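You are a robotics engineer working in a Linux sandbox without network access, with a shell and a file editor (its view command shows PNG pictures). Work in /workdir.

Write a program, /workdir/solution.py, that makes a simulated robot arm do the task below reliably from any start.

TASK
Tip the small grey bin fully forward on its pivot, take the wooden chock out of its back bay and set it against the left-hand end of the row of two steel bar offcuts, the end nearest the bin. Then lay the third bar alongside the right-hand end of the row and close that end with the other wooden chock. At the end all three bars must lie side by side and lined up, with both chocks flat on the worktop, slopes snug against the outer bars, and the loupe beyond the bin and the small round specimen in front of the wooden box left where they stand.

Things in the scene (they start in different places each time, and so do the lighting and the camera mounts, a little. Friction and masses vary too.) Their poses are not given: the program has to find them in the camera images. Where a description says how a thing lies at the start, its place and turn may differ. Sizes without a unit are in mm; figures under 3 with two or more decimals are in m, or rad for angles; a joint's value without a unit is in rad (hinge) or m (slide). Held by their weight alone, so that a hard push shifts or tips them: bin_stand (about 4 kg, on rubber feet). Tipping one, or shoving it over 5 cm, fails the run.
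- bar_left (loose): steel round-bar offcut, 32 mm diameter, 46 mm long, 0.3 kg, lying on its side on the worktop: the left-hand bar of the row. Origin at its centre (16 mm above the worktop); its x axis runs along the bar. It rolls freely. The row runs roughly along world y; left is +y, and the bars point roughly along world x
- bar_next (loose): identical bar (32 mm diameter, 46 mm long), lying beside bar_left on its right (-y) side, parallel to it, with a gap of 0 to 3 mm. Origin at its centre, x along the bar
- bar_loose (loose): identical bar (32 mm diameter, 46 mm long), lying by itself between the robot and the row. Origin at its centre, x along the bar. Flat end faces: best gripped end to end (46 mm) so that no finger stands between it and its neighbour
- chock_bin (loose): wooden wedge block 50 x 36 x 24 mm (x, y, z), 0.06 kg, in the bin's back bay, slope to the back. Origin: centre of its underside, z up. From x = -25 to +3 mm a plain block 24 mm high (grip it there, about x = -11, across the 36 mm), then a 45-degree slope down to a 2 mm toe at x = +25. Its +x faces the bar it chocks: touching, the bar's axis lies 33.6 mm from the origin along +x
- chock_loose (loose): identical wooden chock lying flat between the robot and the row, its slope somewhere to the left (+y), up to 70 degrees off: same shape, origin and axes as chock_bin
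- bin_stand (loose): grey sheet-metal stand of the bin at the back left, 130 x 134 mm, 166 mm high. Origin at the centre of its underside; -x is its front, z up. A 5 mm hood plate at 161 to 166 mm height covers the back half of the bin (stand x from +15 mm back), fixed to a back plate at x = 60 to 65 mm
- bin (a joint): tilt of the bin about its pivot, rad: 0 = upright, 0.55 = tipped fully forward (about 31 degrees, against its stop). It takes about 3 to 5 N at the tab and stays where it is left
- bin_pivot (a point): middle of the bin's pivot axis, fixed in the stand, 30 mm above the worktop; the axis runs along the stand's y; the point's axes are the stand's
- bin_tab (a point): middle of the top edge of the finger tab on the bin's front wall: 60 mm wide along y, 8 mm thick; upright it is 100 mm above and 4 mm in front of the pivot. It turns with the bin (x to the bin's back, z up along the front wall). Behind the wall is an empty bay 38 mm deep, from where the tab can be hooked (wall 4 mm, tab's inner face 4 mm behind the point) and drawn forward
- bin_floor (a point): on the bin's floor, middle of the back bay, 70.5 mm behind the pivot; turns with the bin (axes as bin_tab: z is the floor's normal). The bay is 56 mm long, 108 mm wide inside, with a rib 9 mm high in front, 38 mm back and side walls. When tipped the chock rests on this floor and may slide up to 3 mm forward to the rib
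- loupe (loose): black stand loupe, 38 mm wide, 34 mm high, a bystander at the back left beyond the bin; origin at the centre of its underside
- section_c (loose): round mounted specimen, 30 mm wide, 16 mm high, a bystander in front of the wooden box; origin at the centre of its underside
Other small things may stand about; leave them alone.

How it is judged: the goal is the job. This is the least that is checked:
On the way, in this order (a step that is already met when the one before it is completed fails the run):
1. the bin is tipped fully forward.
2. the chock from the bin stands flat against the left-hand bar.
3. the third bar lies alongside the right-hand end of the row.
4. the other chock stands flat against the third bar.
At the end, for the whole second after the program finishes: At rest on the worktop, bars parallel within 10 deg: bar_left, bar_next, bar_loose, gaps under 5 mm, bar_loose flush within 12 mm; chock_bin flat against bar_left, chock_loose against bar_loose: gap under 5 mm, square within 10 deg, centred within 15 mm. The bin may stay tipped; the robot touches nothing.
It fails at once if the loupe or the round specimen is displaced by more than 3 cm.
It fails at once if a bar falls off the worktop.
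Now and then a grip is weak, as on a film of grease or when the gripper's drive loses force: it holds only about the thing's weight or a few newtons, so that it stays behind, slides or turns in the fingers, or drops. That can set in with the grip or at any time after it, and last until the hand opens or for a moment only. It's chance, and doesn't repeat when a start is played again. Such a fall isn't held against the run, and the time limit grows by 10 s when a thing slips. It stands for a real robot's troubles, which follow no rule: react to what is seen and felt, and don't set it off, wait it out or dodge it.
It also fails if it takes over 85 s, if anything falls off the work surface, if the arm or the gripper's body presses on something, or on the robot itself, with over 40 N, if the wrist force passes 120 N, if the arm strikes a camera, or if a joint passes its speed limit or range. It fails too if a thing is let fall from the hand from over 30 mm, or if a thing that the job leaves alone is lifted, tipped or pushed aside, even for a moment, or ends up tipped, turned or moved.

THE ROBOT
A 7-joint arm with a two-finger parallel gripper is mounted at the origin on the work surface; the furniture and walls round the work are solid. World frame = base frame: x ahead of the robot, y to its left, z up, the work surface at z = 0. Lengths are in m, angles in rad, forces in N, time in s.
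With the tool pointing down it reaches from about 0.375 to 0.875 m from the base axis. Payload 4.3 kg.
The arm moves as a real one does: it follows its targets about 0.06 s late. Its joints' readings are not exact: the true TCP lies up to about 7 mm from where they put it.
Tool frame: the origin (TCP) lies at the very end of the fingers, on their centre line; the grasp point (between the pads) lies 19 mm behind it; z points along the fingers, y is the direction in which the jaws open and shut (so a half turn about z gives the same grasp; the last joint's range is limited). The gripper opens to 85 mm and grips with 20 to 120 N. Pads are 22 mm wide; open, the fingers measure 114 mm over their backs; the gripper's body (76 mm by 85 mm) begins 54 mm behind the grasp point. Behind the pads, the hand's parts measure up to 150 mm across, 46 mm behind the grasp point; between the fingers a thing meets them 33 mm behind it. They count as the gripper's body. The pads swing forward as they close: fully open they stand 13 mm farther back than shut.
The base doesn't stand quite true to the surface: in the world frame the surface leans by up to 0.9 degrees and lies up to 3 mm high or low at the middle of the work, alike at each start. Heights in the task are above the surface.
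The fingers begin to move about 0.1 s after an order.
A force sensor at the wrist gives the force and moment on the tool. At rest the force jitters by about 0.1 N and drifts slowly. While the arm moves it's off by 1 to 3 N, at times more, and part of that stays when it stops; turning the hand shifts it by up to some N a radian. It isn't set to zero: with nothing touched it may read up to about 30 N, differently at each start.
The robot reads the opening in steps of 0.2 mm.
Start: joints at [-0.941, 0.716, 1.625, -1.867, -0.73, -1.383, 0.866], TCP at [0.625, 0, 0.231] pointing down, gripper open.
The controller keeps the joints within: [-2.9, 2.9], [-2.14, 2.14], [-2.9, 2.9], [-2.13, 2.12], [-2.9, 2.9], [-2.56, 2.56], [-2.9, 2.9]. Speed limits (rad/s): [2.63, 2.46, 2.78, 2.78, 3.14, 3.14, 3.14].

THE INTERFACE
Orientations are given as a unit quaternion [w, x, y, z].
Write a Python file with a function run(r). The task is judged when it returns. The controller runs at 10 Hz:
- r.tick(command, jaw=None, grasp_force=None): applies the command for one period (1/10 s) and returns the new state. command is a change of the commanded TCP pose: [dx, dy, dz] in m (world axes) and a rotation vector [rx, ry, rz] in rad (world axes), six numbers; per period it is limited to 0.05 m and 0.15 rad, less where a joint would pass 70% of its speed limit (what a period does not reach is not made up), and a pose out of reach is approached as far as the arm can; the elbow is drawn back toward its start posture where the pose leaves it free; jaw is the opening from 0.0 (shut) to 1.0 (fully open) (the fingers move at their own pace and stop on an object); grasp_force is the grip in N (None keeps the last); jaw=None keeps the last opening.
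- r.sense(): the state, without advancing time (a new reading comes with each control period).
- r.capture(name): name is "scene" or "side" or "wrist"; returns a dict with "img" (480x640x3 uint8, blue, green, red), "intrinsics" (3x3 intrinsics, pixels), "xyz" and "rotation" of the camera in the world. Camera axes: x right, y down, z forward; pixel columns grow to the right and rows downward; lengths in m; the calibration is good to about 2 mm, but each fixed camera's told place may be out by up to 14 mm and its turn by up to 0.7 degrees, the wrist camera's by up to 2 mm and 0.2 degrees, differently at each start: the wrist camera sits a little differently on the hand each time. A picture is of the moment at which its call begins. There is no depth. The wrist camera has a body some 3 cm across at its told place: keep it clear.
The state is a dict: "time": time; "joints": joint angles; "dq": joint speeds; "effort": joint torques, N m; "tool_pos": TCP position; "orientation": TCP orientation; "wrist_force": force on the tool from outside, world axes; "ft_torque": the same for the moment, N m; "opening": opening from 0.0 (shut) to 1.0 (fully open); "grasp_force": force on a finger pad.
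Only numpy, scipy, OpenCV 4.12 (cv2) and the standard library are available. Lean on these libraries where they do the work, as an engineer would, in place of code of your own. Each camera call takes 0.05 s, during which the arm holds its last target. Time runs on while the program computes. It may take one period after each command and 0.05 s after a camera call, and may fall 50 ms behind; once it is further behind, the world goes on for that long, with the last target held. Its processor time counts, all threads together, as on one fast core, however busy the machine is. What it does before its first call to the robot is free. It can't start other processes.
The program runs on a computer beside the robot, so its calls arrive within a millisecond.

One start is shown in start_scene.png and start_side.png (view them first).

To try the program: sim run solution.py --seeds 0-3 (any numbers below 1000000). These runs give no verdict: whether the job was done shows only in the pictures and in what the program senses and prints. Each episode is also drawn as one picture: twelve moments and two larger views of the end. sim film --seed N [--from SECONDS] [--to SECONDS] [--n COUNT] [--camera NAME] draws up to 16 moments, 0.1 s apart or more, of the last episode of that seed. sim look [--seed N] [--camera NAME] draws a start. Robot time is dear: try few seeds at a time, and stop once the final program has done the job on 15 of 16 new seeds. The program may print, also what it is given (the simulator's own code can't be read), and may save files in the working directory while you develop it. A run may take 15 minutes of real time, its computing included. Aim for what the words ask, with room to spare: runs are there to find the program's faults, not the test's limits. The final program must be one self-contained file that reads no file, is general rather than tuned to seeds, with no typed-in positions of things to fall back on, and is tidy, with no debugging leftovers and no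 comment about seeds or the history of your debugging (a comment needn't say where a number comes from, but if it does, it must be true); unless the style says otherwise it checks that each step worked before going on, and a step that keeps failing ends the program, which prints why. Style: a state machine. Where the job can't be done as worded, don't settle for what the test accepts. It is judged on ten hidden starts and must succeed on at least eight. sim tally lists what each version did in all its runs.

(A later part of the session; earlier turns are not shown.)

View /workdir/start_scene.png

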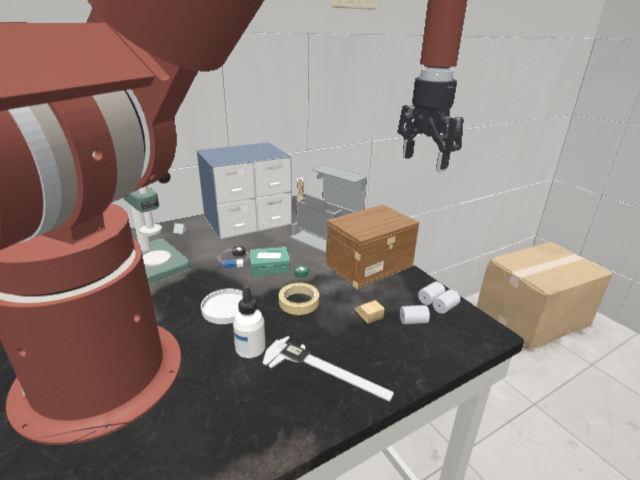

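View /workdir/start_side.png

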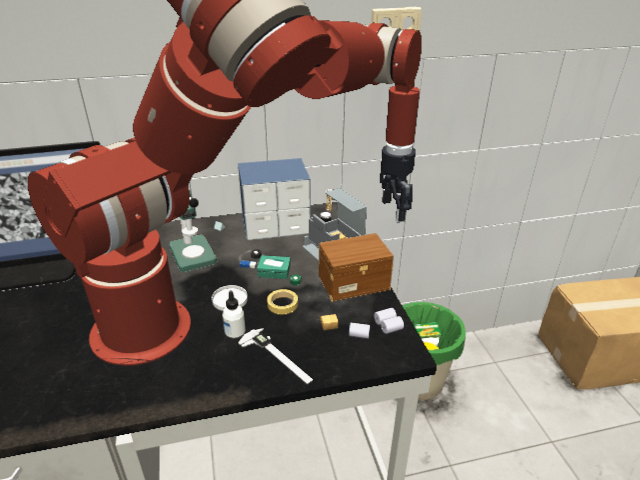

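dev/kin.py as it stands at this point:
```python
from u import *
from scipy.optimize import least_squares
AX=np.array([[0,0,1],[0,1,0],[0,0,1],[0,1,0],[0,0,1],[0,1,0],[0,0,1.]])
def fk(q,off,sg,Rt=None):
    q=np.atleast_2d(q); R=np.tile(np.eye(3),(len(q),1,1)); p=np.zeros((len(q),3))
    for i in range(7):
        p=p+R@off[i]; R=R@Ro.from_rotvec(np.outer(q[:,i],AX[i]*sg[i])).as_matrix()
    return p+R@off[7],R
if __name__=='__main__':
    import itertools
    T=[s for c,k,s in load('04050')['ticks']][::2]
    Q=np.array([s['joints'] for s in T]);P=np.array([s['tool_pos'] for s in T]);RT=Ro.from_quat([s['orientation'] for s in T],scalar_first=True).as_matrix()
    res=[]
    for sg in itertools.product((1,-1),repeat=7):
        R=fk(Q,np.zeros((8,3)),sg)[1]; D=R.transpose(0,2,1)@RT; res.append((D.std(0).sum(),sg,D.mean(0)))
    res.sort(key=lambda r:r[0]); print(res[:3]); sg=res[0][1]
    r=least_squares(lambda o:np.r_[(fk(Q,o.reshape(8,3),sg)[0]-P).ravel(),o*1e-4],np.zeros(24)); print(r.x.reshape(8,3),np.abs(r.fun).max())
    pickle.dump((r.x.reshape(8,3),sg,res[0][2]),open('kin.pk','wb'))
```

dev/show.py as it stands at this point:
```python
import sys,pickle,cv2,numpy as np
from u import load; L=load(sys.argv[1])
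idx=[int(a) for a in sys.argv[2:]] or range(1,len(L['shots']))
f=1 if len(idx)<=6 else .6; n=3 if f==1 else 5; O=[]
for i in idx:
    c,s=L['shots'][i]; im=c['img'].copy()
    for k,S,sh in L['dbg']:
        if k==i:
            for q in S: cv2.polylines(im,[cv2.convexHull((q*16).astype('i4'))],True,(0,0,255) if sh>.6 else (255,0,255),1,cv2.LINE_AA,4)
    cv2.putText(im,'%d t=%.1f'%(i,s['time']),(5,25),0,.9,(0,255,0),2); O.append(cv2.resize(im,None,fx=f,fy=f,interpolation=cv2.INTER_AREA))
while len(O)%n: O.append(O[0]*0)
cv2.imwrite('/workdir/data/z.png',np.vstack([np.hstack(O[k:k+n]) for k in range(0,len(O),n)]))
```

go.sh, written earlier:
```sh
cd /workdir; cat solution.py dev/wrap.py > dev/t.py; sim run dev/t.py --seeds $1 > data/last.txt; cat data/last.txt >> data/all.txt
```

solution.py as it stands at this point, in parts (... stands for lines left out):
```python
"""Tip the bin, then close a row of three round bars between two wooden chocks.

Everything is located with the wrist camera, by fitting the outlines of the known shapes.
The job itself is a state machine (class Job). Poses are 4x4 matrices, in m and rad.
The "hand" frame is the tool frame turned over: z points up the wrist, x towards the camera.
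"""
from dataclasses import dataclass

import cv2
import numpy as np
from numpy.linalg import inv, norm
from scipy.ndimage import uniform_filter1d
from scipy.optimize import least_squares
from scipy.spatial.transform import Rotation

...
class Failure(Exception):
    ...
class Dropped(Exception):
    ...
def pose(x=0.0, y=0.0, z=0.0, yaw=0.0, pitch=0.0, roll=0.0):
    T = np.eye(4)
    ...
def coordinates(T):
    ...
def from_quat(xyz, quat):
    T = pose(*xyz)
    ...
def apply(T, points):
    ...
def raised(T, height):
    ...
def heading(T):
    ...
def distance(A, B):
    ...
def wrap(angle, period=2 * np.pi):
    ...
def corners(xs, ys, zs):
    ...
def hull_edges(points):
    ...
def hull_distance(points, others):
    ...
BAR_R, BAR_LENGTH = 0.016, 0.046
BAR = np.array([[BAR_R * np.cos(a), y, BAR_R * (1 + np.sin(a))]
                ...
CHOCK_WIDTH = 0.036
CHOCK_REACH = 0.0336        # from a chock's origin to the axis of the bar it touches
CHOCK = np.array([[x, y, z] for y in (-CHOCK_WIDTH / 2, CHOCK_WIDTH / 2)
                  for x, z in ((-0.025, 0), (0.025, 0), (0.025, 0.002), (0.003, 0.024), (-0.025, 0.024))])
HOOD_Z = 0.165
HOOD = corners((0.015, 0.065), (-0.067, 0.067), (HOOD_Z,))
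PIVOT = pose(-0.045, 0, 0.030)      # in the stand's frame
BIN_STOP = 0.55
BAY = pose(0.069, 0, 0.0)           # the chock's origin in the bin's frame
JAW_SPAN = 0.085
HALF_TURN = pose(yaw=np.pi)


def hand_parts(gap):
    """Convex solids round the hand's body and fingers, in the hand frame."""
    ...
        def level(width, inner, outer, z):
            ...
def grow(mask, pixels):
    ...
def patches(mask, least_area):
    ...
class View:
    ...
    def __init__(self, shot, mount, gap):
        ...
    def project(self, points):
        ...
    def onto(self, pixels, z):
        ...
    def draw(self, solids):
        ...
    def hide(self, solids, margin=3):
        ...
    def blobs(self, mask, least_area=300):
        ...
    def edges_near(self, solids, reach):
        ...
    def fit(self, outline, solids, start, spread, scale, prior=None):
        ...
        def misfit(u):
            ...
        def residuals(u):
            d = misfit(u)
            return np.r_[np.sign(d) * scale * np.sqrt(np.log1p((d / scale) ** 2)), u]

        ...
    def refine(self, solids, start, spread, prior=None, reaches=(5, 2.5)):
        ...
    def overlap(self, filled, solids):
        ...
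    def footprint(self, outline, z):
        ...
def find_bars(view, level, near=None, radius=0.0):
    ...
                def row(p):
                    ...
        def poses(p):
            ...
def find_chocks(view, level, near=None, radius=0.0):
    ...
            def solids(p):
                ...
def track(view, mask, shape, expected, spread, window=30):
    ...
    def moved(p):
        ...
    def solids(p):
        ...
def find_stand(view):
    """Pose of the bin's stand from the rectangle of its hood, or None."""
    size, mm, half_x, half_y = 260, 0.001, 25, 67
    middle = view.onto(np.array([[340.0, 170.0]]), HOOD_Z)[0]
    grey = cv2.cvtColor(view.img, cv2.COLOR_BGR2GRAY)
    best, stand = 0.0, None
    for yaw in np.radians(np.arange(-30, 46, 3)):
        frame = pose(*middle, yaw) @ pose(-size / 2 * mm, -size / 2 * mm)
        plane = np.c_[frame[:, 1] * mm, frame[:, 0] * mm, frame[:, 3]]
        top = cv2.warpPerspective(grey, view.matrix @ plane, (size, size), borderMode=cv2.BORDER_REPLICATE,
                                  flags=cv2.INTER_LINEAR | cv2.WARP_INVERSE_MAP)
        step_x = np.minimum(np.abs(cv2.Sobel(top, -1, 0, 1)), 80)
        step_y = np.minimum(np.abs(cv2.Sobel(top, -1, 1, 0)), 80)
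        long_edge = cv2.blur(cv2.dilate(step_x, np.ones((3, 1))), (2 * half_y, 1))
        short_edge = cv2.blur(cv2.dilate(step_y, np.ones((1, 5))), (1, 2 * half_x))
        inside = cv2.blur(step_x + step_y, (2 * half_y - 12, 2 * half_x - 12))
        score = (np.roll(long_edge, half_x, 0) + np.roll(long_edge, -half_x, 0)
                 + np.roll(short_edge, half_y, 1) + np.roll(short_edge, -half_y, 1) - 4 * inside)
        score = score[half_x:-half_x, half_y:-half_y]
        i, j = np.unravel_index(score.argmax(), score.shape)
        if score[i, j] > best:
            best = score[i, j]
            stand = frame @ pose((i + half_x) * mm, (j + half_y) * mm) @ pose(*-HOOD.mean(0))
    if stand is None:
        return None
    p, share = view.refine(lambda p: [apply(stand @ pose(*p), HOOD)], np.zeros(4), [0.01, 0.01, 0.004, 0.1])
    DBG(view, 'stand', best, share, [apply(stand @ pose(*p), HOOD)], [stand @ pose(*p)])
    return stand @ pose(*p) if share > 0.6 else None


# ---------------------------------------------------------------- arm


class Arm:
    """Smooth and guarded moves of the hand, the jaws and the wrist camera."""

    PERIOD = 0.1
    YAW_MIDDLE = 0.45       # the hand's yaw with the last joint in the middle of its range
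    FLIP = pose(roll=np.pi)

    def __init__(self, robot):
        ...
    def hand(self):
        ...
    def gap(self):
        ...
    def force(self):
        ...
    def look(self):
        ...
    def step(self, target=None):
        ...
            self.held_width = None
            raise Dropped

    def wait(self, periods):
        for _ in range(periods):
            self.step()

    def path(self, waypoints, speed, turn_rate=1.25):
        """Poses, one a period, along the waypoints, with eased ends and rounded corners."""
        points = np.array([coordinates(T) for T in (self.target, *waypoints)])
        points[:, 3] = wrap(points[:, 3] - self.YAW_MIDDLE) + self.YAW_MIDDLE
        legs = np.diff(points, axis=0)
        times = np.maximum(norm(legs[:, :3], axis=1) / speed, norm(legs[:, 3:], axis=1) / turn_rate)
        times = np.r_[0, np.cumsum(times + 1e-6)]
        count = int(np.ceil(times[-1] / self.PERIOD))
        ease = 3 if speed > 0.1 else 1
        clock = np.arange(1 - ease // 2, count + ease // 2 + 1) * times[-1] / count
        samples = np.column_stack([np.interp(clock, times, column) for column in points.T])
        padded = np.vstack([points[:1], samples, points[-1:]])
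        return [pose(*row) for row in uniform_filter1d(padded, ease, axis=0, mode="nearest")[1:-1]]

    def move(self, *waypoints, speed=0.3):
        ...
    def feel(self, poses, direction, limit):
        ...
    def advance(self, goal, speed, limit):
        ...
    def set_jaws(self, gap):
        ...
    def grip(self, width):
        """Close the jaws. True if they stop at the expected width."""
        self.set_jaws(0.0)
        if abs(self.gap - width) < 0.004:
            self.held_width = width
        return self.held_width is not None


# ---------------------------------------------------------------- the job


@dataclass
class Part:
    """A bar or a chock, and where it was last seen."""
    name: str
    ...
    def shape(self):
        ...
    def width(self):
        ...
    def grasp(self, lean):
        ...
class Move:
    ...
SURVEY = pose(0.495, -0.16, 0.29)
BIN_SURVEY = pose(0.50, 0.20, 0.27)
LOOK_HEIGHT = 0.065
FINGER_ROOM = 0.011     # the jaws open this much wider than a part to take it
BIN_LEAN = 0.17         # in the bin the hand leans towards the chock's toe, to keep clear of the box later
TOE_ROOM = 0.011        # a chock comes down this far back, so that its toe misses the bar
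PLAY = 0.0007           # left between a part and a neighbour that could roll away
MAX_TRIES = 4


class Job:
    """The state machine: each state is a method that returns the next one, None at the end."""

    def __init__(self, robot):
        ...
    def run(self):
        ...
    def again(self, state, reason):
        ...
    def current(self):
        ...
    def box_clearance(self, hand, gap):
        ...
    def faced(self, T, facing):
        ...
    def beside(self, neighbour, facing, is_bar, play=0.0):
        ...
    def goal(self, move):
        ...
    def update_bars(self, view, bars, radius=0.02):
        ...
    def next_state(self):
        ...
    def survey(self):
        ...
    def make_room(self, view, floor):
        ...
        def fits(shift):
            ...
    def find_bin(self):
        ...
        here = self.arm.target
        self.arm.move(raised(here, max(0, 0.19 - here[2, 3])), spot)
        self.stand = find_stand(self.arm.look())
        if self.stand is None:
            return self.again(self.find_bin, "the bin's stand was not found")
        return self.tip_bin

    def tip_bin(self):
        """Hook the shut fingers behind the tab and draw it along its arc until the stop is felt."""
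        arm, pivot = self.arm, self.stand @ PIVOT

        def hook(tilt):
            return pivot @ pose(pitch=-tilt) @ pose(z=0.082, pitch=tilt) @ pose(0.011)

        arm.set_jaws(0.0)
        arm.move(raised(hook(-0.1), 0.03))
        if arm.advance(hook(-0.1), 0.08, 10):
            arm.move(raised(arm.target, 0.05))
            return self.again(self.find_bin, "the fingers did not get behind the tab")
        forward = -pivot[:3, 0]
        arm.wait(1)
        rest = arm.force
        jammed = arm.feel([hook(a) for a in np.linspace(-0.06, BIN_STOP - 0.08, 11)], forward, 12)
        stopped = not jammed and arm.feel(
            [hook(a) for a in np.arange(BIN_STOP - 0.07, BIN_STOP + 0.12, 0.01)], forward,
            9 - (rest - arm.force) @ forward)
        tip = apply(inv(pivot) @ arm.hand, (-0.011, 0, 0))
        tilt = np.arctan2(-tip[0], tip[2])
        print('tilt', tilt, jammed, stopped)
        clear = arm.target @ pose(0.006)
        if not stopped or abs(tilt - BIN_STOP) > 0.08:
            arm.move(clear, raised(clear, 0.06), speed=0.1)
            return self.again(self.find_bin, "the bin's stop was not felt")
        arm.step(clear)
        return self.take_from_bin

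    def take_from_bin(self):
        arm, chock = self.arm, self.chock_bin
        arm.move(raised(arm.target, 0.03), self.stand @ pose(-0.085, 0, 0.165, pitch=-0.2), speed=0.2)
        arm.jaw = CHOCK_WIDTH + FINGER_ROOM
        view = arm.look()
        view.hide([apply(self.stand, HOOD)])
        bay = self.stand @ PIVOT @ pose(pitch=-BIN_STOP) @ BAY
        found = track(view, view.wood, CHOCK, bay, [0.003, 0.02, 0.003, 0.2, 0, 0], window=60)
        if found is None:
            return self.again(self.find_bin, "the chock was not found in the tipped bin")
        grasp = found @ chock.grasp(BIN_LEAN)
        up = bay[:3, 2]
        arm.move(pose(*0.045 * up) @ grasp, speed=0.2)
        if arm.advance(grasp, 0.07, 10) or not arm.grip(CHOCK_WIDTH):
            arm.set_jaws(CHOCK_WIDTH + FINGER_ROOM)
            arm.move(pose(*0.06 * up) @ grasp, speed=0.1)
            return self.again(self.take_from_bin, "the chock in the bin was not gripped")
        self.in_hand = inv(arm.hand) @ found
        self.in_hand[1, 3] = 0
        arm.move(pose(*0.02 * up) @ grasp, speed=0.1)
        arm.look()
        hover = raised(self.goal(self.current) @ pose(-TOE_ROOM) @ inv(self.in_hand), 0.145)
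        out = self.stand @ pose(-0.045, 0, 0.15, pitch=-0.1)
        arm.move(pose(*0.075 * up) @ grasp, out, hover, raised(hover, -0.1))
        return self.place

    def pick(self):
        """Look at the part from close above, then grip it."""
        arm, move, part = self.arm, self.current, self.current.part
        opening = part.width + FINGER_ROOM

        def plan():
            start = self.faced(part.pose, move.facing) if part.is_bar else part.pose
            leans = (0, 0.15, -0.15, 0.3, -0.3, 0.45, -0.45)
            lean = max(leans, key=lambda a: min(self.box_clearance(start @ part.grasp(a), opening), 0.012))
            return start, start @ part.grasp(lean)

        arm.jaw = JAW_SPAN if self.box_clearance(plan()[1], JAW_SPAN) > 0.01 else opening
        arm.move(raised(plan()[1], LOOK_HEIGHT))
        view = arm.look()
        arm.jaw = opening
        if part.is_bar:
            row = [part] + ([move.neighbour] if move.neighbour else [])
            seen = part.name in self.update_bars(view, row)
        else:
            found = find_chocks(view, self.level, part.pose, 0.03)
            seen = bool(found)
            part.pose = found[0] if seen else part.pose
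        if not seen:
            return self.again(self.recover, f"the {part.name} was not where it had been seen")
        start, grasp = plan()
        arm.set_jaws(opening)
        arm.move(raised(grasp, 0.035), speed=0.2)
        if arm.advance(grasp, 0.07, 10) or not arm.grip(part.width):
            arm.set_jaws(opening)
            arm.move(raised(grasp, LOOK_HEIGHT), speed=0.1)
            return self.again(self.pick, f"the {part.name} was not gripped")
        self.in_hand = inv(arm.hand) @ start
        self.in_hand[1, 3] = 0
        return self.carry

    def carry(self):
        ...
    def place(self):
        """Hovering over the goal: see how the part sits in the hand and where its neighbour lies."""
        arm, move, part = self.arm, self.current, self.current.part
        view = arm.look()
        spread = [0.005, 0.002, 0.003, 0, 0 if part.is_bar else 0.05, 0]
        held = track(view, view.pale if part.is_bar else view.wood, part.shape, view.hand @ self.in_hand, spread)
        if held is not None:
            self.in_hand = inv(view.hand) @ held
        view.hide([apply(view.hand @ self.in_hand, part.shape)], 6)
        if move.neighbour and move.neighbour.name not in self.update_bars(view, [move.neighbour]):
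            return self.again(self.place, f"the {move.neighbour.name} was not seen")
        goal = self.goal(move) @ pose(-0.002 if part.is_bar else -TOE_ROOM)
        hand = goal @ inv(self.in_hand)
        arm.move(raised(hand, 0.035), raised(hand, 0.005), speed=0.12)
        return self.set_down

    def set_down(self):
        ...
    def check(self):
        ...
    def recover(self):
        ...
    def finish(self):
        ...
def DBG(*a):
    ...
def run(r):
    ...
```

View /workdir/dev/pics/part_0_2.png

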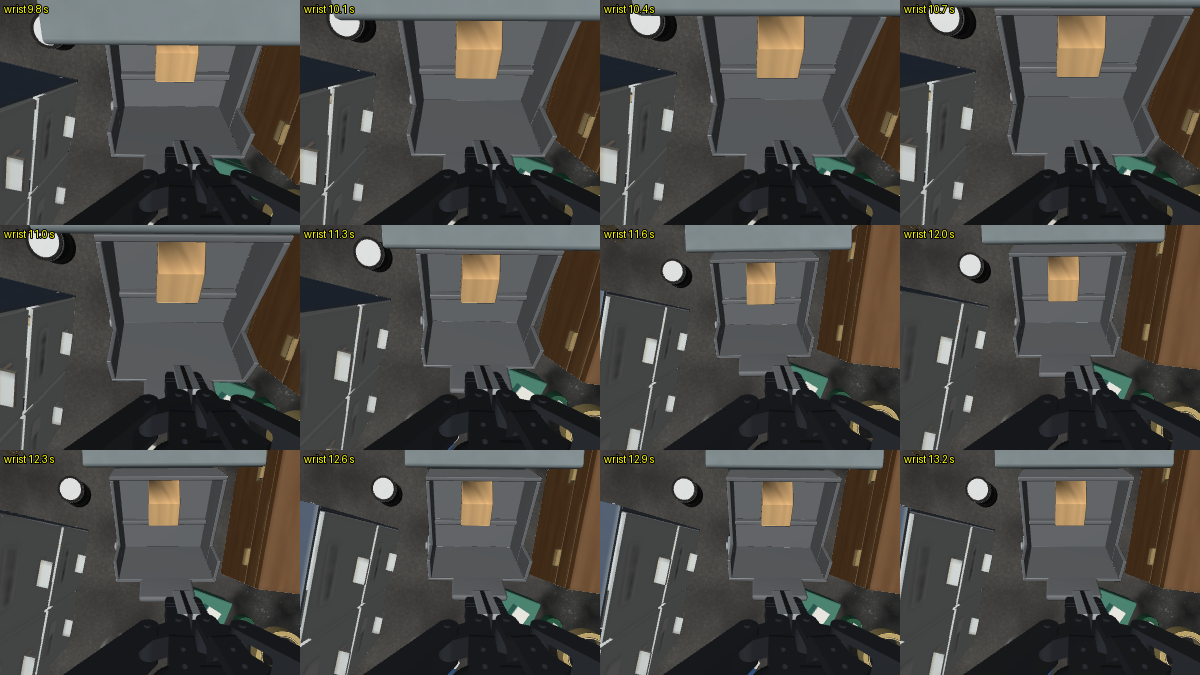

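```bash
cd /workdir/dev; cat > r.py <<'E'
import sys; sys.path.insert(0,'/workdir')
from kin import *
from solution import *
off,sg,Rt=pickle.load(open('kin.pk','rb'))
def ik(H,j3):
    T=H@Arm.FLIP
    def f(v):
        q=np.insert(v,2,j3); p,R=fk(q,off,sg); return np.r_[p[0]-T[:3,3],Ro.from_matrix((R[0]@Rt).T@T[:3,:3]).as_rotvec()*.3]
    r=least_squares(f,[.6-.9*j3,.5,-2.0,-.3*j3,-.5,.6]); return np.insert(r.x,2,j3),r.cost
ch=Part('c',False)
for sx,sy,yaw in((.495,.20,.1),(.495,.22,.4),(.54,.215,.3)):
    st=pose(sx,sy,-.003,yaw); bay=st@PIVOT@pose(pitch=-.55)@BAY; g=bay@ch.grasp(.17); up=bay[:3,2]
    hook=lambda t:st@PIVOT @ pose(pitch=-t) @ pose(z=0.082, pitch=t) @ pose(0.011)
    for n,H in(('hook0',hook(-.1)),('hook',hook(.55)),('look',st@pose(-.045,0,.16,pitch=-.25)),('grasp',g),('pre',pose(*.045*up)@g),('lift',pose(*.075*up)@g),('out',st@pose(-.045,0,.15,pitch=-.1))):
        print(sx,n,' '.join('%.2f/%.2f'%tuple(ik(H,j)[0][[3,5]]) for j in(1.5,1,.5,0,-.3,-.6,-1,-1.5)))
for H in (pose(.41,-.03,0.0,1.57),pose(.40,-.1,0.0,1.57),pose(.41,-.03,0.07,1.57),pose(.44,-.2,0.0,1.57),pose(.42,-.03,0.0,.4,-.3)):
        print(' '.join('%.2f/%.2f'%tuple(ik(H,j)[0][[3,5]]) for j in(1.5,1,.5,0,-.3,-.6,-1,-1.5)))
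E
python3 r.py
```

```text
0.495 hook0 -2.32/-0.96 -2.22/-0.75 -2.08/-0.68 -1.90/-0.69 -1.79/-0.74 -1.69/-0.84 -1.60/-1.07 -1.89/-1.48
0.495 hook -2.45/-0.82 -2.36/-0.64 -2.22/-0.58 -2.04/-0.59 -1.93/-0.64 -1.83/-0.75 -1.73/-1.00 -2.03/-1.40
0.495 look -2.57/-0.53 -2.49/-0.45 -2.37/-0.41 -2.20/-0.40 -2.08/-0.42 -1.96/-0.50 -1.84/-0.73 -1.80/-1.26
0.495 grasp -2.65/-1.06 -2.58/-0.68 -2.48/-0.40 -2.32/-0.14 -2.12/-0.02 -1.94/-0.28 -1.87/-0.65 -2.21/-1.57
0.495 pre -2.69/-0.83 -2.63/-0.54 -2.53/-0.33 -2.39/-0.11 -2.23/-0.03 -2.00/-0.26 -1.91/-0.60 -2.25/-1.46
0.495 lift -2.71/-0.66 -2.65/-0.45 -2.56/-0.29 -2.44/-0.12 -2.31/-0.05 -2.05/-0.25 -1.94/-0.57 -2.27/-1.38
0.495 out -2.42/-0.74 -2.33/-0.64 -2.20/-0.60 -2.03/-0.61 -1.92/-0.64 -1.82/-0.72 -1.72/-0.94 -2.01/-1.37
0.495 hook0 -2.30/-0.98 -2.20/-0.76 -2.06/-0.69 -1.88/-0.70 -1.77/-0.75 -1.67/-0.84 -1.58/-1.07 -1.88/-1.49
0.495 hook -2.44/-0.83 -2.35/-0.65 -2.21/-0.59 -2.03/-0.60 -1.92/-0.65 -1.81/-0.75 -1.72/-1.01 -2.02/-1.41
0.495 look -2.56/-0.45 -2.48/-0.39 -2.34/-0.37 -2.17/-0.39 -2.05/-0.44 -1.93/-0.54 -1.83/-0.79 -2.14/-1.21
0.495 grasp -2.64/-0.95 -2.57/-0.56 -2.46/-0.29 -2.19/0.02 -2.00/-0.18 -1.92/-0.39 -1.87/-0.76 -1.86/-1.36
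0.495 pre -2.69/-0.72 -2.62/-0.42 -2.51/-0.21 -2.29/-0.03 -2.08/-0.18 -1.98/-0.37 -1.91/-0.72 -1.90/-1.33
0.495 lift -2.72/-0.54 -2.65/-0.32 -2.55/-0.15 -2.36/-0.04 -2.14/-0.18 -2.02/-0.36 -1.94/-0.68 -1.92/-1.30
0.495 out -2.41/-0.72 -2.31/-0.62 -2.18/-0.60 -2.01/-0.61 -1.90/-0.65 -1.80/-0.74 -1.70/-0.96 -2.00/-1.35
0.54 hook0 -2.19/-1.09 -2.09/-0.83 -1.95/-0.75 -1.77/-0.76 -1.66/-0.81 -1.56/-0.90 -1.47/-1.12 -1.77/-1.55
0.54 hook -2.34/-0.95 -2.25/-0.72 -2.10/-0.65 -1.92/-0.66 -1.81/-0.71 -1.71/-0.81 -1.61/-1.05 -1.91/-1.48
0.54 look -2.47/-0.61 -2.38/-0.48 -2.25/-0.43 -2.07/-0.43 -1.95/-0.48 -1.84/-0.58 -1.73/-0.82 -2.04/-1.32
0.54 grasp -2.54/-1.03 -2.48/-0.60 -2.38/-0.30 -2.14/-0.04 -1.93/-0.18 -1.83/-0.39 -1.76/-0.74 -1.75/-1.30
0.54 pre -2.59/-0.82 -2.53/-0.48 -2.43/-0.24 -2.26/-0.05 -2.01/-0.19 -1.89/-0.38 -1.81/-0.71 -1.80/-1.29
0.54 lift -2.62/-0.67 -2.56/-0.40 -2.46/-0.21 -2.31/0.03 -2.06/-0.20 -1.93/-0.37 -1.84/-0.69 -1.82/-1.27
0.54 out -2.31/-0.86 -2.22/-0.70 -2.08/-0.65 -1.91/-0.66 -1.80/-0.70 -1.70/-0.79 -1.60/-1.00 -1.90/-1.43
-2.64/-0.98 -2.58/-0.57 -2.48/-0.30 -2.21/-0.27 -2.05/-0.40 -1.94/-0.58 -1.87/-0.95 -3.64/0.98
-2.64/-0.98 -2.58/-0.57 -2.47/-0.30 -2.20/-0.27 -2.04/-0.40 -1.94/-0.59 -1.86/-0.95 -1.84/1.59
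-2.61/-0.71 -2.53/-0.51 -2.38/-0.43 -2.19/-0.45 -2.06/-0.52 -1.96/-0.64 -1.86/-0.94 -2.18/-1.33
-2.45/-1.11 -2.38/-0.66 -2.25/-0.42 -2.01/-0.40 -1.87/-0.51 -1.76/-0.68 -1.68/-0.99 -2.01/-1.54
-2.84/-0.96 -2.76/-0.61 -2.36/0.10 -2.50/0.33 -2.48/0.51 -2.12/-0.62 -2.08/-1.04 -2.07/1.31
```

```bash
cd /workdir; cat > dev/ed.py <<'E'
import re
def sub(a,b,f='/workdir/solution.py'):
    s=open(f).read(); assert s.count(a)==1,(s.count(a),a); open(f,'w').write(s.replace(a,b))
def between(a,b,new,f='/workdir/solution.py'):
    s=open(f).read(); assert s.count(a)==1,(s.count(a),a); i=s.index(a); j=s.index(b,i+1); open(f,'w').write(s[:i]+new+s[j:])
E
cat > dev/e1.py <<'E'
from ed import *
between("    def path(self","# ---------------------------------------------------------------- the job",'''    def strain(self):
        """The fastest joint's speed as a share of its limit."""
        return np.max(np.abs(self.state["dq"]) / self.JOINT_SPEEDS)

    def path(self, waypoints, speed):
        """Poses, one a period, along the waypoints: corners rounded, ends eased, joints not rushed."""
        points = np.array([coordinates(T) for T in (self.target, *waypoints)])
        points[:, 3] = wrap(points[:, 3] - self.YAW_MIDDLE) + self.YAW_MIDDLE
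        legs = np.diff(points, axis=0)
        lengths = np.maximum(norm(legs[:, :3], axis=1), norm(legs[:, 3:], axis=1) * speed / self.TURN_RATE)
        marks = np.r_[0, np.cumsum(lengths + 1e-6)]
        along = np.linspace(0, marks[-1], int(marks[-1] / 0.001) + 2)
        line = np.column_stack([np.interp(along, marks, column) for column in points.T])
        half = min(12, len(line) - 1)
        line = np.pad(line, ((half, half), (0, 0)), "reflect", reflect_type="odd")
        line = uniform_filter1d(line, 2 * half + 1, axis=0)[half:-half]
        done, pace, gain = 0.0, 0.0, min(0.08, speed / 2)
        while done < marks[-1]:
            top = min(speed, 0.13) if self.state["joints"][3] < self.ELBOW_FOLDED else speed
            if self.strain() > 0.42:
                top = min(top, max(0.02, pace * 0.42 / self.strain()))
            braking = np.sqrt(2 * gain / self.PERIOD * (marks[-1] - done) + gain ** 2 / 4) - gain / 2
            pace = min(pace + gain, max(top, pace - 2 * gain), max(braking, 0.005))
            done += pace * self.PERIOD
            yield pose(*(np.interp(done, along, column) for column in line.T))

    def settle(self):
        """Wait until the hand is still, and take where it stands as the commanded pose."""
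        still = 0
        for _ in range(10):
            before = self.hand
            self.step()
            still = still + 1 if norm(self.hand[:3, 3] - before[:3, 3]) < 0.0004 else 0
            if still == 2:
                break
        self.target = self.hand

    def move(self, *waypoints, speed=0.3, exact=False):
        """Go through the waypoints, and make up what the joints' limits held back."""
        goal = waypoints[-1]
        for _ in range(4):
            for T in self.path(waypoints, speed):
                self.step(T)
            self.step()
            if exact or norm(goal[:3, 3] - self.hand[:3, 3]) > 0.005:
                self.settle()
            miss = coordinates(inv(goal) @ self.target)
            if miss.any(): print('        miss %.1f' % self.state['time'], np.round(miss * 1000,1), np.round(self.state['joints'],2))
            if norm(miss[:3]) < 0.002 and norm(miss[3:]) < 0.015:
                return
            waypoints, speed, exact = [goal], min(speed, 0.08), True
        if norm(miss[:3]) > 0.015:
            raise Failure("a pose is out of the arm's reach")

    def advance(self, goal, speed, limit):
        """Go straight to the goal unless the force against the way rises by limit. True if it did."""
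        way = goal[:3, 3] - self.target[:3, 3]
        way /= norm(way) + 1e-9
        rest = self.force
        for T in chain(self.path([goal], speed), [goal]):
            self.step(T)
            if (rest - self.force) @ way > limit:
                return True
        return False

    def set_jaws(self, gap):
        """Move the jaws and wait until they have stopped."""
        self.jaw, self.held_width = gap, None
        for period in range(15):
            if abs(self.gap - gap) < 0.001:
                return
            before = self.gap
            self.step()
            if period >= 2 and abs(self.gap - before) < 0.0005:
                return

    def grip(self, width):
        """Close the jaws. True if they stop at the expected width."""
        self.set_jaws(0.0)
        self.step()
        if abs(self.gap - width) < 0.004:
            self.held_width = width
        return self.held_width is not None


''')
sub('''    FLIP = pose(roll=np.pi)
''','''    TURN_RATE = 1.25
    JOINT_SPEEDS = np.array([2.63, 2.46, 2.78, 2.78, 3.14, 3.14, 3.14])
    ELBOW_FOLDED = -2.09    # near this limit of joint 4 small moves of the hand swing the whole elbow
    FLIP = pose(roll=np.pi)
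''')
sub("from dataclasses import dataclass\n","from dataclasses import dataclass\nfrom itertools import chain\n")
sub("            return np.r_[np.sign(d) * scale * np.sqrt(np.log1p((d / scale) ** 2)), u]","            return np.r_[np.sign(d) * scale * np.sqrt(np.log1p((d / scale) ** 2) * 30 / len(d)), u]")
sub("BAY = pose(0.069, 0, 0.0)           # the chock's origin in the bin's frame","BAY = pose(0.069, 0, -0.001)        # the chock's origin in the bin's frame\nBACK_WALL = corners((0.097, 0.103), (-0.058, 0.058), (0.0, 0.038))")
between("    def tip_bin","    def pick",'''    def tip_bin(self):
        """Hook the shut fingers behind the tab and draw it along its arc until the stop is felt."""
        arm, pivot = self.arm, self.stand @ PIVOT

        def hook(tilt):
            return pivot @ pose(pitch=-tilt) @ pose(z=0.088, pitch=tilt) @ pose(0.011)

        arm.set_jaws(0.0)
        arm.move(raised(hook(-0.1), 0.024), exact=True)
        if arm.advance(hook(-0.1), 0.06, 10):
            arm.move(raised(arm.target, 0.05))
            return self.again(self.find_bin, "the fingers did not get behind the tab")
        rest, stopped = arm.force, False
        for tilt in np.r_[np.linspace(-0.07, BIN_STOP - 0.09, 12), BIN_STOP + np.arange(-0.07, 0.12, 0.008)]:
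            arm.step(hook(tilt))
            stopped = (arm.force - rest) @ (pivot @ pose(pitch=-tilt))[:3, 0] > STOP_FORCE
            if stopped:
                break
        tip = apply(inv(pivot) @ arm.hand, (-0.011, 0, 0))
        tilt = np.arctan2(-tip[0], tip[2])
        print('tilt', tilt, stopped, arm.force - rest)
        clear = arm.target @ pose(0.006, 0, 0.003)
        arm.step(clear)
        if not stopped or abs(tilt - BIN_STOP) > 0.08:
            arm.move(raised(clear, 0.06), speed=0.1)
            return self.again(self.find_bin, "the bin's stop was not felt")
        return self.take_from_bin

    def take_from_bin(self):
        arm, chock = self.arm, self.chock_bin
        arm.move(self.stand @ pose(-0.045, 0, 0.16, pitch=-0.28), speed=0.15)
        arm.jaw = CHOCK_WIDTH + FINGER_ROOM
        view = arm.look()
        stand = fit_stand(view, self.stand, (10, 5, 2.5))
        self.stand = self.stand if stand is None else stand
        tipped = self.stand @ PIVOT @ pose(pitch=-BIN_STOP)
        view.hide([apply(self.stand, HOOD), apply(tipped, BACK_WALL)])
        found = track(view, view.wood, CHOCK, tipped @ BAY, [0.002, 0.02, 0.001, 0.1, 0, 0], window=60)
        if found is None:
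            return self.again(self.find_bin, "the chock was not found in the tipped bin")
        grasp = found @ chock.grasp(BIN_LEAN)
        up = tipped[:3, 2]
        arm.move(pose(*0.03 * up) @ grasp, speed=0.12, exact=True)
        arm.look()
        if arm.advance(grasp, 0.05, 10) or not arm.grip(CHOCK_WIDTH):
            arm.set_jaws(CHOCK_WIDTH + FINGER_ROOM)
            arm.move(pose(*0.06 * up) @ grasp, speed=0.1)
            return self.again(self.take_from_bin, "the chock in the bin was not gripped")
        arm.look()
        self.in_hand = inv(arm.hand) @ found
        self.in_hand[1, 3] = 0
        hover = raised(self.goal(self.current) @ pose(-TOE_ROOM) @ inv(self.in_hand), 0.145)
        out = self.stand @ pose(-0.045, 0, 0.15, pitch=-0.1)
        arm.move(pose(*0.07 * up) @ grasp, out, speed=0.12)
        arm.look()
        arm.move(hover, raised(hover, -0.1))
        return self.place

''')
between("    if stand is None:\n        return None\n    p, share","# ---------------------------------------------------------------- arm",'''    return None if stand is None else fit_stand(view, stand, (5, 2.5))


def fit_stand(view, stand, reaches):
    """A rough pose of the stand, corrected by the hood's edges, or None."""
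    p, share = view.refine(lambda p: [apply(stand @ pose(*p), HOOD)], np.zeros(4),
                           [0.01, 0.01, 0.004, 0.1], reaches=reaches)
    DBG(view, 'stand', 0, share, [apply(stand @ pose(*p), HOOD)], [stand @ pose(*p)])
    return stand @ pose(*p) if share > 0.6 else None


''')
sub("MAX_TRIES = 4","STOP_FORCE = 11.0       # well above what it takes to tilt the bin\nMAX_TRIES = 4")
sub("        arm.move(raised(grasp, 0.035), speed=0.2)\n","        arm.move(raised(grasp, 0.035), speed=0.2, exact=True)\n")
between("        if held is not None:\n            self.in_hand","    def check",'''        lowest = apply(view.hand @ self.in_hand, part.shape)[:, 2].min()
        if held is not None:
            self.in_hand = inv(view.hand) @ held
        doubt = max(0.0, apply(view.hand @ self.in_hand, part.shape)[:, 2].min() - lowest)
        view.hide([apply(view.hand @ self.in_hand, part.shape)], 6)
        if move.neighbour and move.neighbour.name not in self.update_bars(view, [move.neighbour]):
            return self.again(self.place, f"the {move.neighbour.name} was not seen")
        goal = self.goal(move) @ pose(-0.004 if part.is_bar else -TOE_ROOM)
        hand = goal @ inv(self.in_hand)
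        arm.move(raised(hand, 0.035), raised(hand, 0.007 + doubt), speed=0.1, exact=True)
        return self.set_down

    def set_down(self):
        """Feel for the worktop, slide the part up to its neighbour and let go."""
        arm, move, part = self.arm, self.current, self.current.part
        planned = arm.target[2, 3]
        touched = arm.advance(raised(arm.target, -0.025), 0.012, 5)
        print('touch', touched, arm.hand[2, 3] - planned, coordinates(arm.hand @ self.in_hand))
        arm.step(raised(arm.target, arm.hand[2, 3] + 0.0005 - arm.target[2, 3]))
        view = arm.look()
        if move.neighbour:
            held = view.hand @ self.in_hand
            def poses(p):
                return [held @ pose(p[1], p[2], p[0]), move.neighbour.pose @ pose(p[3], p[4], p[5])]
            def solids(p):
                return [apply(T, shape) for T, shape in zip(poses(p), (part.shape, BAR))]
            p, share = view.refine(solids, np.zeros(6), [0.001, 0.003, 0.003, 0.003, 0.003, 0.001], reaches=(8, 4, 2.5))
            DBG(view, 'pair %s' % p, 0, share, solids(p), poses(p))
            if share > 0.6:
                held, move.neighbour.pose = poses(p)
                self.in_hand = inv(view.hand) @ held
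        hand = self.goal(move) @ inv(self.in_hand)
        hand[2, 3] = arm.target[2, 3]
        arm.advance(hand @ pose(-0.002), 0.02, 15)
        arm.advance(hand, 0.006, 15)
        arm.look()
        part.pose = arm.hand @ self.in_hand
        arm.set_jaws(part.width + 0.007)
        arm.move(raised(arm.target, LOOK_HEIGHT), speed=0.2)
        return self.check

''')
E
cd dev; python3 e1.py; cd ..; bash dev/go.sh 2; cat data/last.txt; cd dev; python3 show.py 03327
```

View /workdir/data/z.png

```text
seed 2: stopped at 49.64 s: the force at the wrist passed 120 N (49.64 s, 0.13 s of it while the program computed)
  peaks (forces smoothed over 0.04 s; joint_speed as a share of its limit): {'wrist_N': 123.14, 'joint_speed': 0.68}
  printed:
    TAG 03327
      0.1 s  survey
            miss 1.2 [ 0. -0.  0.  0.  0.  0.] [-1.61  0.52  2.03 -2.07 -0.48 -1.34  0.61]
           1 bars 0.92 0.9 [ 0.4587 -0.0587 -0.001   1.092   0.    ]
           1 bars 0.96 1.0 [ 0.5492 -0.1822  0.0009  1.4024  0.    ] [ 0.5537 -0.1498  0.0009  1.4105  0.    ]
           1 chock [0.73 0.97] 1.0 [ 0.4446 -0.2286 -0.      2.2371  0.    ]
    shift 0.0
      1.2 s  find_bin
            miss 4.7 [ 0.5 -1.2  0.2 -2.4 -0.4 -0.4] [-0.76  0.38  1.7  -2.03 -0.41 -1.19  1.11]
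           2 stand 0 0.93 [ 0.5358  0.2141 -0.0045  0.1889  0.    ]
      4.7 s  tip_bin
            miss 6.2 [ 0.7  3.   0.5  6.  -1.7  1.8] [-0.41  0.54  1.23 -2.12 -0.65 -0.93  1.  ]
            miss 6.7 [-0.  -4.3 -0.3 -8.2  0.8 -3. ] [-0.41  0.53  1.22 -2.12 -0.64 -0.93  1.  ]
            miss 7.2 [-0.6  2.8  0.6  5.5 -0.5  0.3] [-0.4   0.53  1.22 -2.12 -0.64 -0.93  1.  ]
            miss 8.1 [-0.7  0.2 -0.9 -0.4  2.1  1.6] [-0.41  0.54  1.22 -2.12 -0.64 -0.93  1.  ]
    tilt 0.5261036740406541 True [12.024   0.5405  2.3813]
     11.1 s  take_from_bin
            miss 12.3 [ 0.8  3.  -0.9  0.9  0.8  4.5] [ 0.56  0.39 -0.   -2.12 -0.26 -0.38  0.59]
            miss 13.3 [-0.1 -3.5  1.  -0.9 -1.6 -5.4] [ 0.57  0.39 -0.03 -2.12 -0.26 -0.38  0.59]
            miss 14.3 [-1.5  0.  -0.7 -1.2  2.1  0.4] [ 0.57  0.39 -0.02 -2.12 -0.25 -0.38  0.58]
           3 stand 0 0.89 [ 0.5376  0.2127 -0.0031  0.19    0.    ]
           3 track [-0.001   0.0014 -0.0008  0.0045] 0.98 0.86 [ 0.5509  0.2167  0.0609  0.1953 -0.55  ]
            miss 15.9 [ 4.2  0.9  1.9  0.2 -7.   2.1] [ 0.73  0.62 -0.22 -2.12 -0.17 -0.05  0.54]
            miss 16.8 [-2.6 -0.5 -1.3  0.3  4.6 -1.6] [ 0.73  0.63 -0.22 -2.12 -0.15 -0.05  0.52]
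            miss 17.2 [-2.5 -0.4 -1.3  1.7  4.6 -1.6] [ 0.73  0.63 -0.22 -2.12 -0.15 -0.05  0.52]
            miss 18.0 [ 2.4  0.2  1.6 -0.5 -4.1  1.1] [ 0.73  0.62 -0.22 -2.12 -0.15 -0.05  0.52]
            miss 21.5 [ 0.1 -0.1 -0.3 -0.8 -0.1 -0.1] [ 0.42  0.45  0.11 -1.95 -0.13 -0.65  0.43]
            miss 23.9 [-0.  0. -0.  0.  0. -0.] [-0.51  0.67  0.45 -1.88 -0.17 -0.66  1.72]
     23.9 s  place
           7 track [ 0.0004  0.0003  0.     -0.0205] 0.99 1.0 [ 0.5603 -0.1061  0.0446 -1.7327 -0.0208]
           7 bars 0.98 0.89 [ 0.5583 -0.1496  0.0016  1.4144  0.    ]
           7 bars 0.99 0.9 [ 0.5537 -0.182   0.0012  1.3964  0.    ]
            miss 25.3 [-0.3  1.6  1.   0.4 -0.2  4.4] [-0.63  0.73  0.61 -1.94 -0.36 -0.6   1.88]
     25.3 s  set_down
    touch True -0.01170187865610215 [ 0.5654 -0.1049 -0.002  -1.7273 -0.0004 -0.0001]
           8 pair [ 0.0003 -0.0004 -0.0004  0.0003  0.0004 -0.0008] 0 0.76 [ 0.566  -0.1044 -0.0019 -1.7272 -0.0004] [ 0.558  -0.1493  0.0009  1.4144  0.    ]
            miss 28.6 [ 0. -0.  0.  0.  0. -0.] [-0.78  0.64  0.78 -1.97 -0.38 -0.72  1.92]
     28.6 s  check
           10 bars 0.98 1.0 [ 0.5531 -0.182   0.0003  1.3958  0.    ] [ 0.5577 -0.1494  0.0003  1.4112  0.    ]
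           10 track [ 0.0001 -0.0025 -0.0002  0.0181] 0.98 1.0 [ 0.5627 -0.1144 -0.0017 -1.71    0.0025]
    check [-1.0276 -0.6734 -2.0365 20.3907  2.4704  3.6515]
     28.6 s  pick
            miss 32.9 [ 0. -0.  0. -0. -0. -0.] [-0.14  0.53  0.16 -2.12 -0.17 -0.5  -0.95]
           11 bars 0.97 1.0 [ 0.4613 -0.0647 -0.0023  1.0899  0.    ]
            miss 34.4 [-0.   0.8  0.4 -0.2 -1.5 -7.6] [-0.13  0.6   0.13 -2.12 -0.18 -0.42 -0.95]
            miss 36.0 [-0.  0.  0.  0.  0.  0.] [-0.16  0.53  0.16 -2.11 -0.16 -0.51 -0.97]
             the third bar was not gripped; trying again
     36.0 s  pick
            miss 36.2 [ 0.  0.  0. -0.  0.  0.] [-0.16  0.54  0.16 -2.11 -0.16 -0.51 -0.97]
           12 bars 0.97 1.0 [ 0.4609 -0.0636 -0.0009  1.0883  0.    ]
            miss 37.6 [ 0.5 -0.1  0.1  1.3  0.4  0.1] [-0.12  0.6   0.12 -2.11 -0.16 -0.44 -0.97]
     38.8 s  carry
            miss 39.4 [ 0. -0. -0. -0.  0.  0.] [-0.13  0.57  0.12 -2.11 -0.15 -0.47 -0.98]
            miss 41.3 [-0.8  1.2 -1.6 -1.5  0.9  3.4] [-0.68  0.68  0.53 -1.91 -0.52 -0.7  -1.22]
            miss 41.8 [-0.4 -0.3  0.8 -0.3  0.9 -1.1] [-0.72  0.67  0.59 -1.93 -0.56 -0.71 -1.18]
     41.8 s  place
           14 track [0.0031 0.0006 0.0073] 0.85 0.79 [ 0.5477 -0.2114  0.0534  1.3955  0.0009]
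           14 bars 0.97 0.96 [ 0.5514 -0.1864  0.      1.3973  0.    ]
           14 bars 0.94 0.94 [ 0.5557 -0.154   0.0009  1.4097  0.    ]
            miss 43.2 [ 0.1 -0.4  0.1  0.  -0.3 -0.9] [-0.76  0.75  0.62 -1.95 -0.69 -0.67 -1.1 ]
     43.2 s  set_down
    touch True -0.007353098750651311 [ 0.5438 -0.2228  0.0071  1.3977  0.0017  0.0041]
           15 pair [-0.0005 -0.0001  0.0002 -0.0002 -0.0002  0.0003] 0 0.87 [ 0.5442 -0.2231  0.0067  1.3981  0.0022] [ 0.5516 -0.1866  0.0004  1.3973  0.    ]
            miss 45.8 [ 0.  0.  0. -0.  0.  0.] [-0.85  0.64  0.76 -1.96 -0.63 -0.78 -1.12]
     45.8 s  check
           17 bars 0.99 0.66 [ 0.5456 -0.219   0.0016  1.4197  0.    ]
           17 bars 0.96 0.71 [ 0.5513 -0.1861  0.0006  1.3997  0.    ]
           17 bars 0.93 0.87 [ 0.5556 -0.1538  0.0011  1.4139  0.    ]
    check [-0.6254 -0.0407  1.0196 19.9908  0.      0.    ]
     45.8 s  pick
            miss 47.2 [-0. -0.  0.  0.  0.  0.] [-0.78  0.54  0.51 -2.12 -0.47 -0.6  -2.17]
           18 chock [0.45 0.98] 0.89 [ 0.4512 -0.2316 -0.0006  2.2389  0.    ]
            miss 48.9 [-1.  -0.3  0.9  1.   3.9  0.6] [-0.75  0.6   0.47 -2.11 -0.53 -0.54 -2.13]
seed 2 drawn, picture: /workdir/pics/film_7_2.png
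1 run
```

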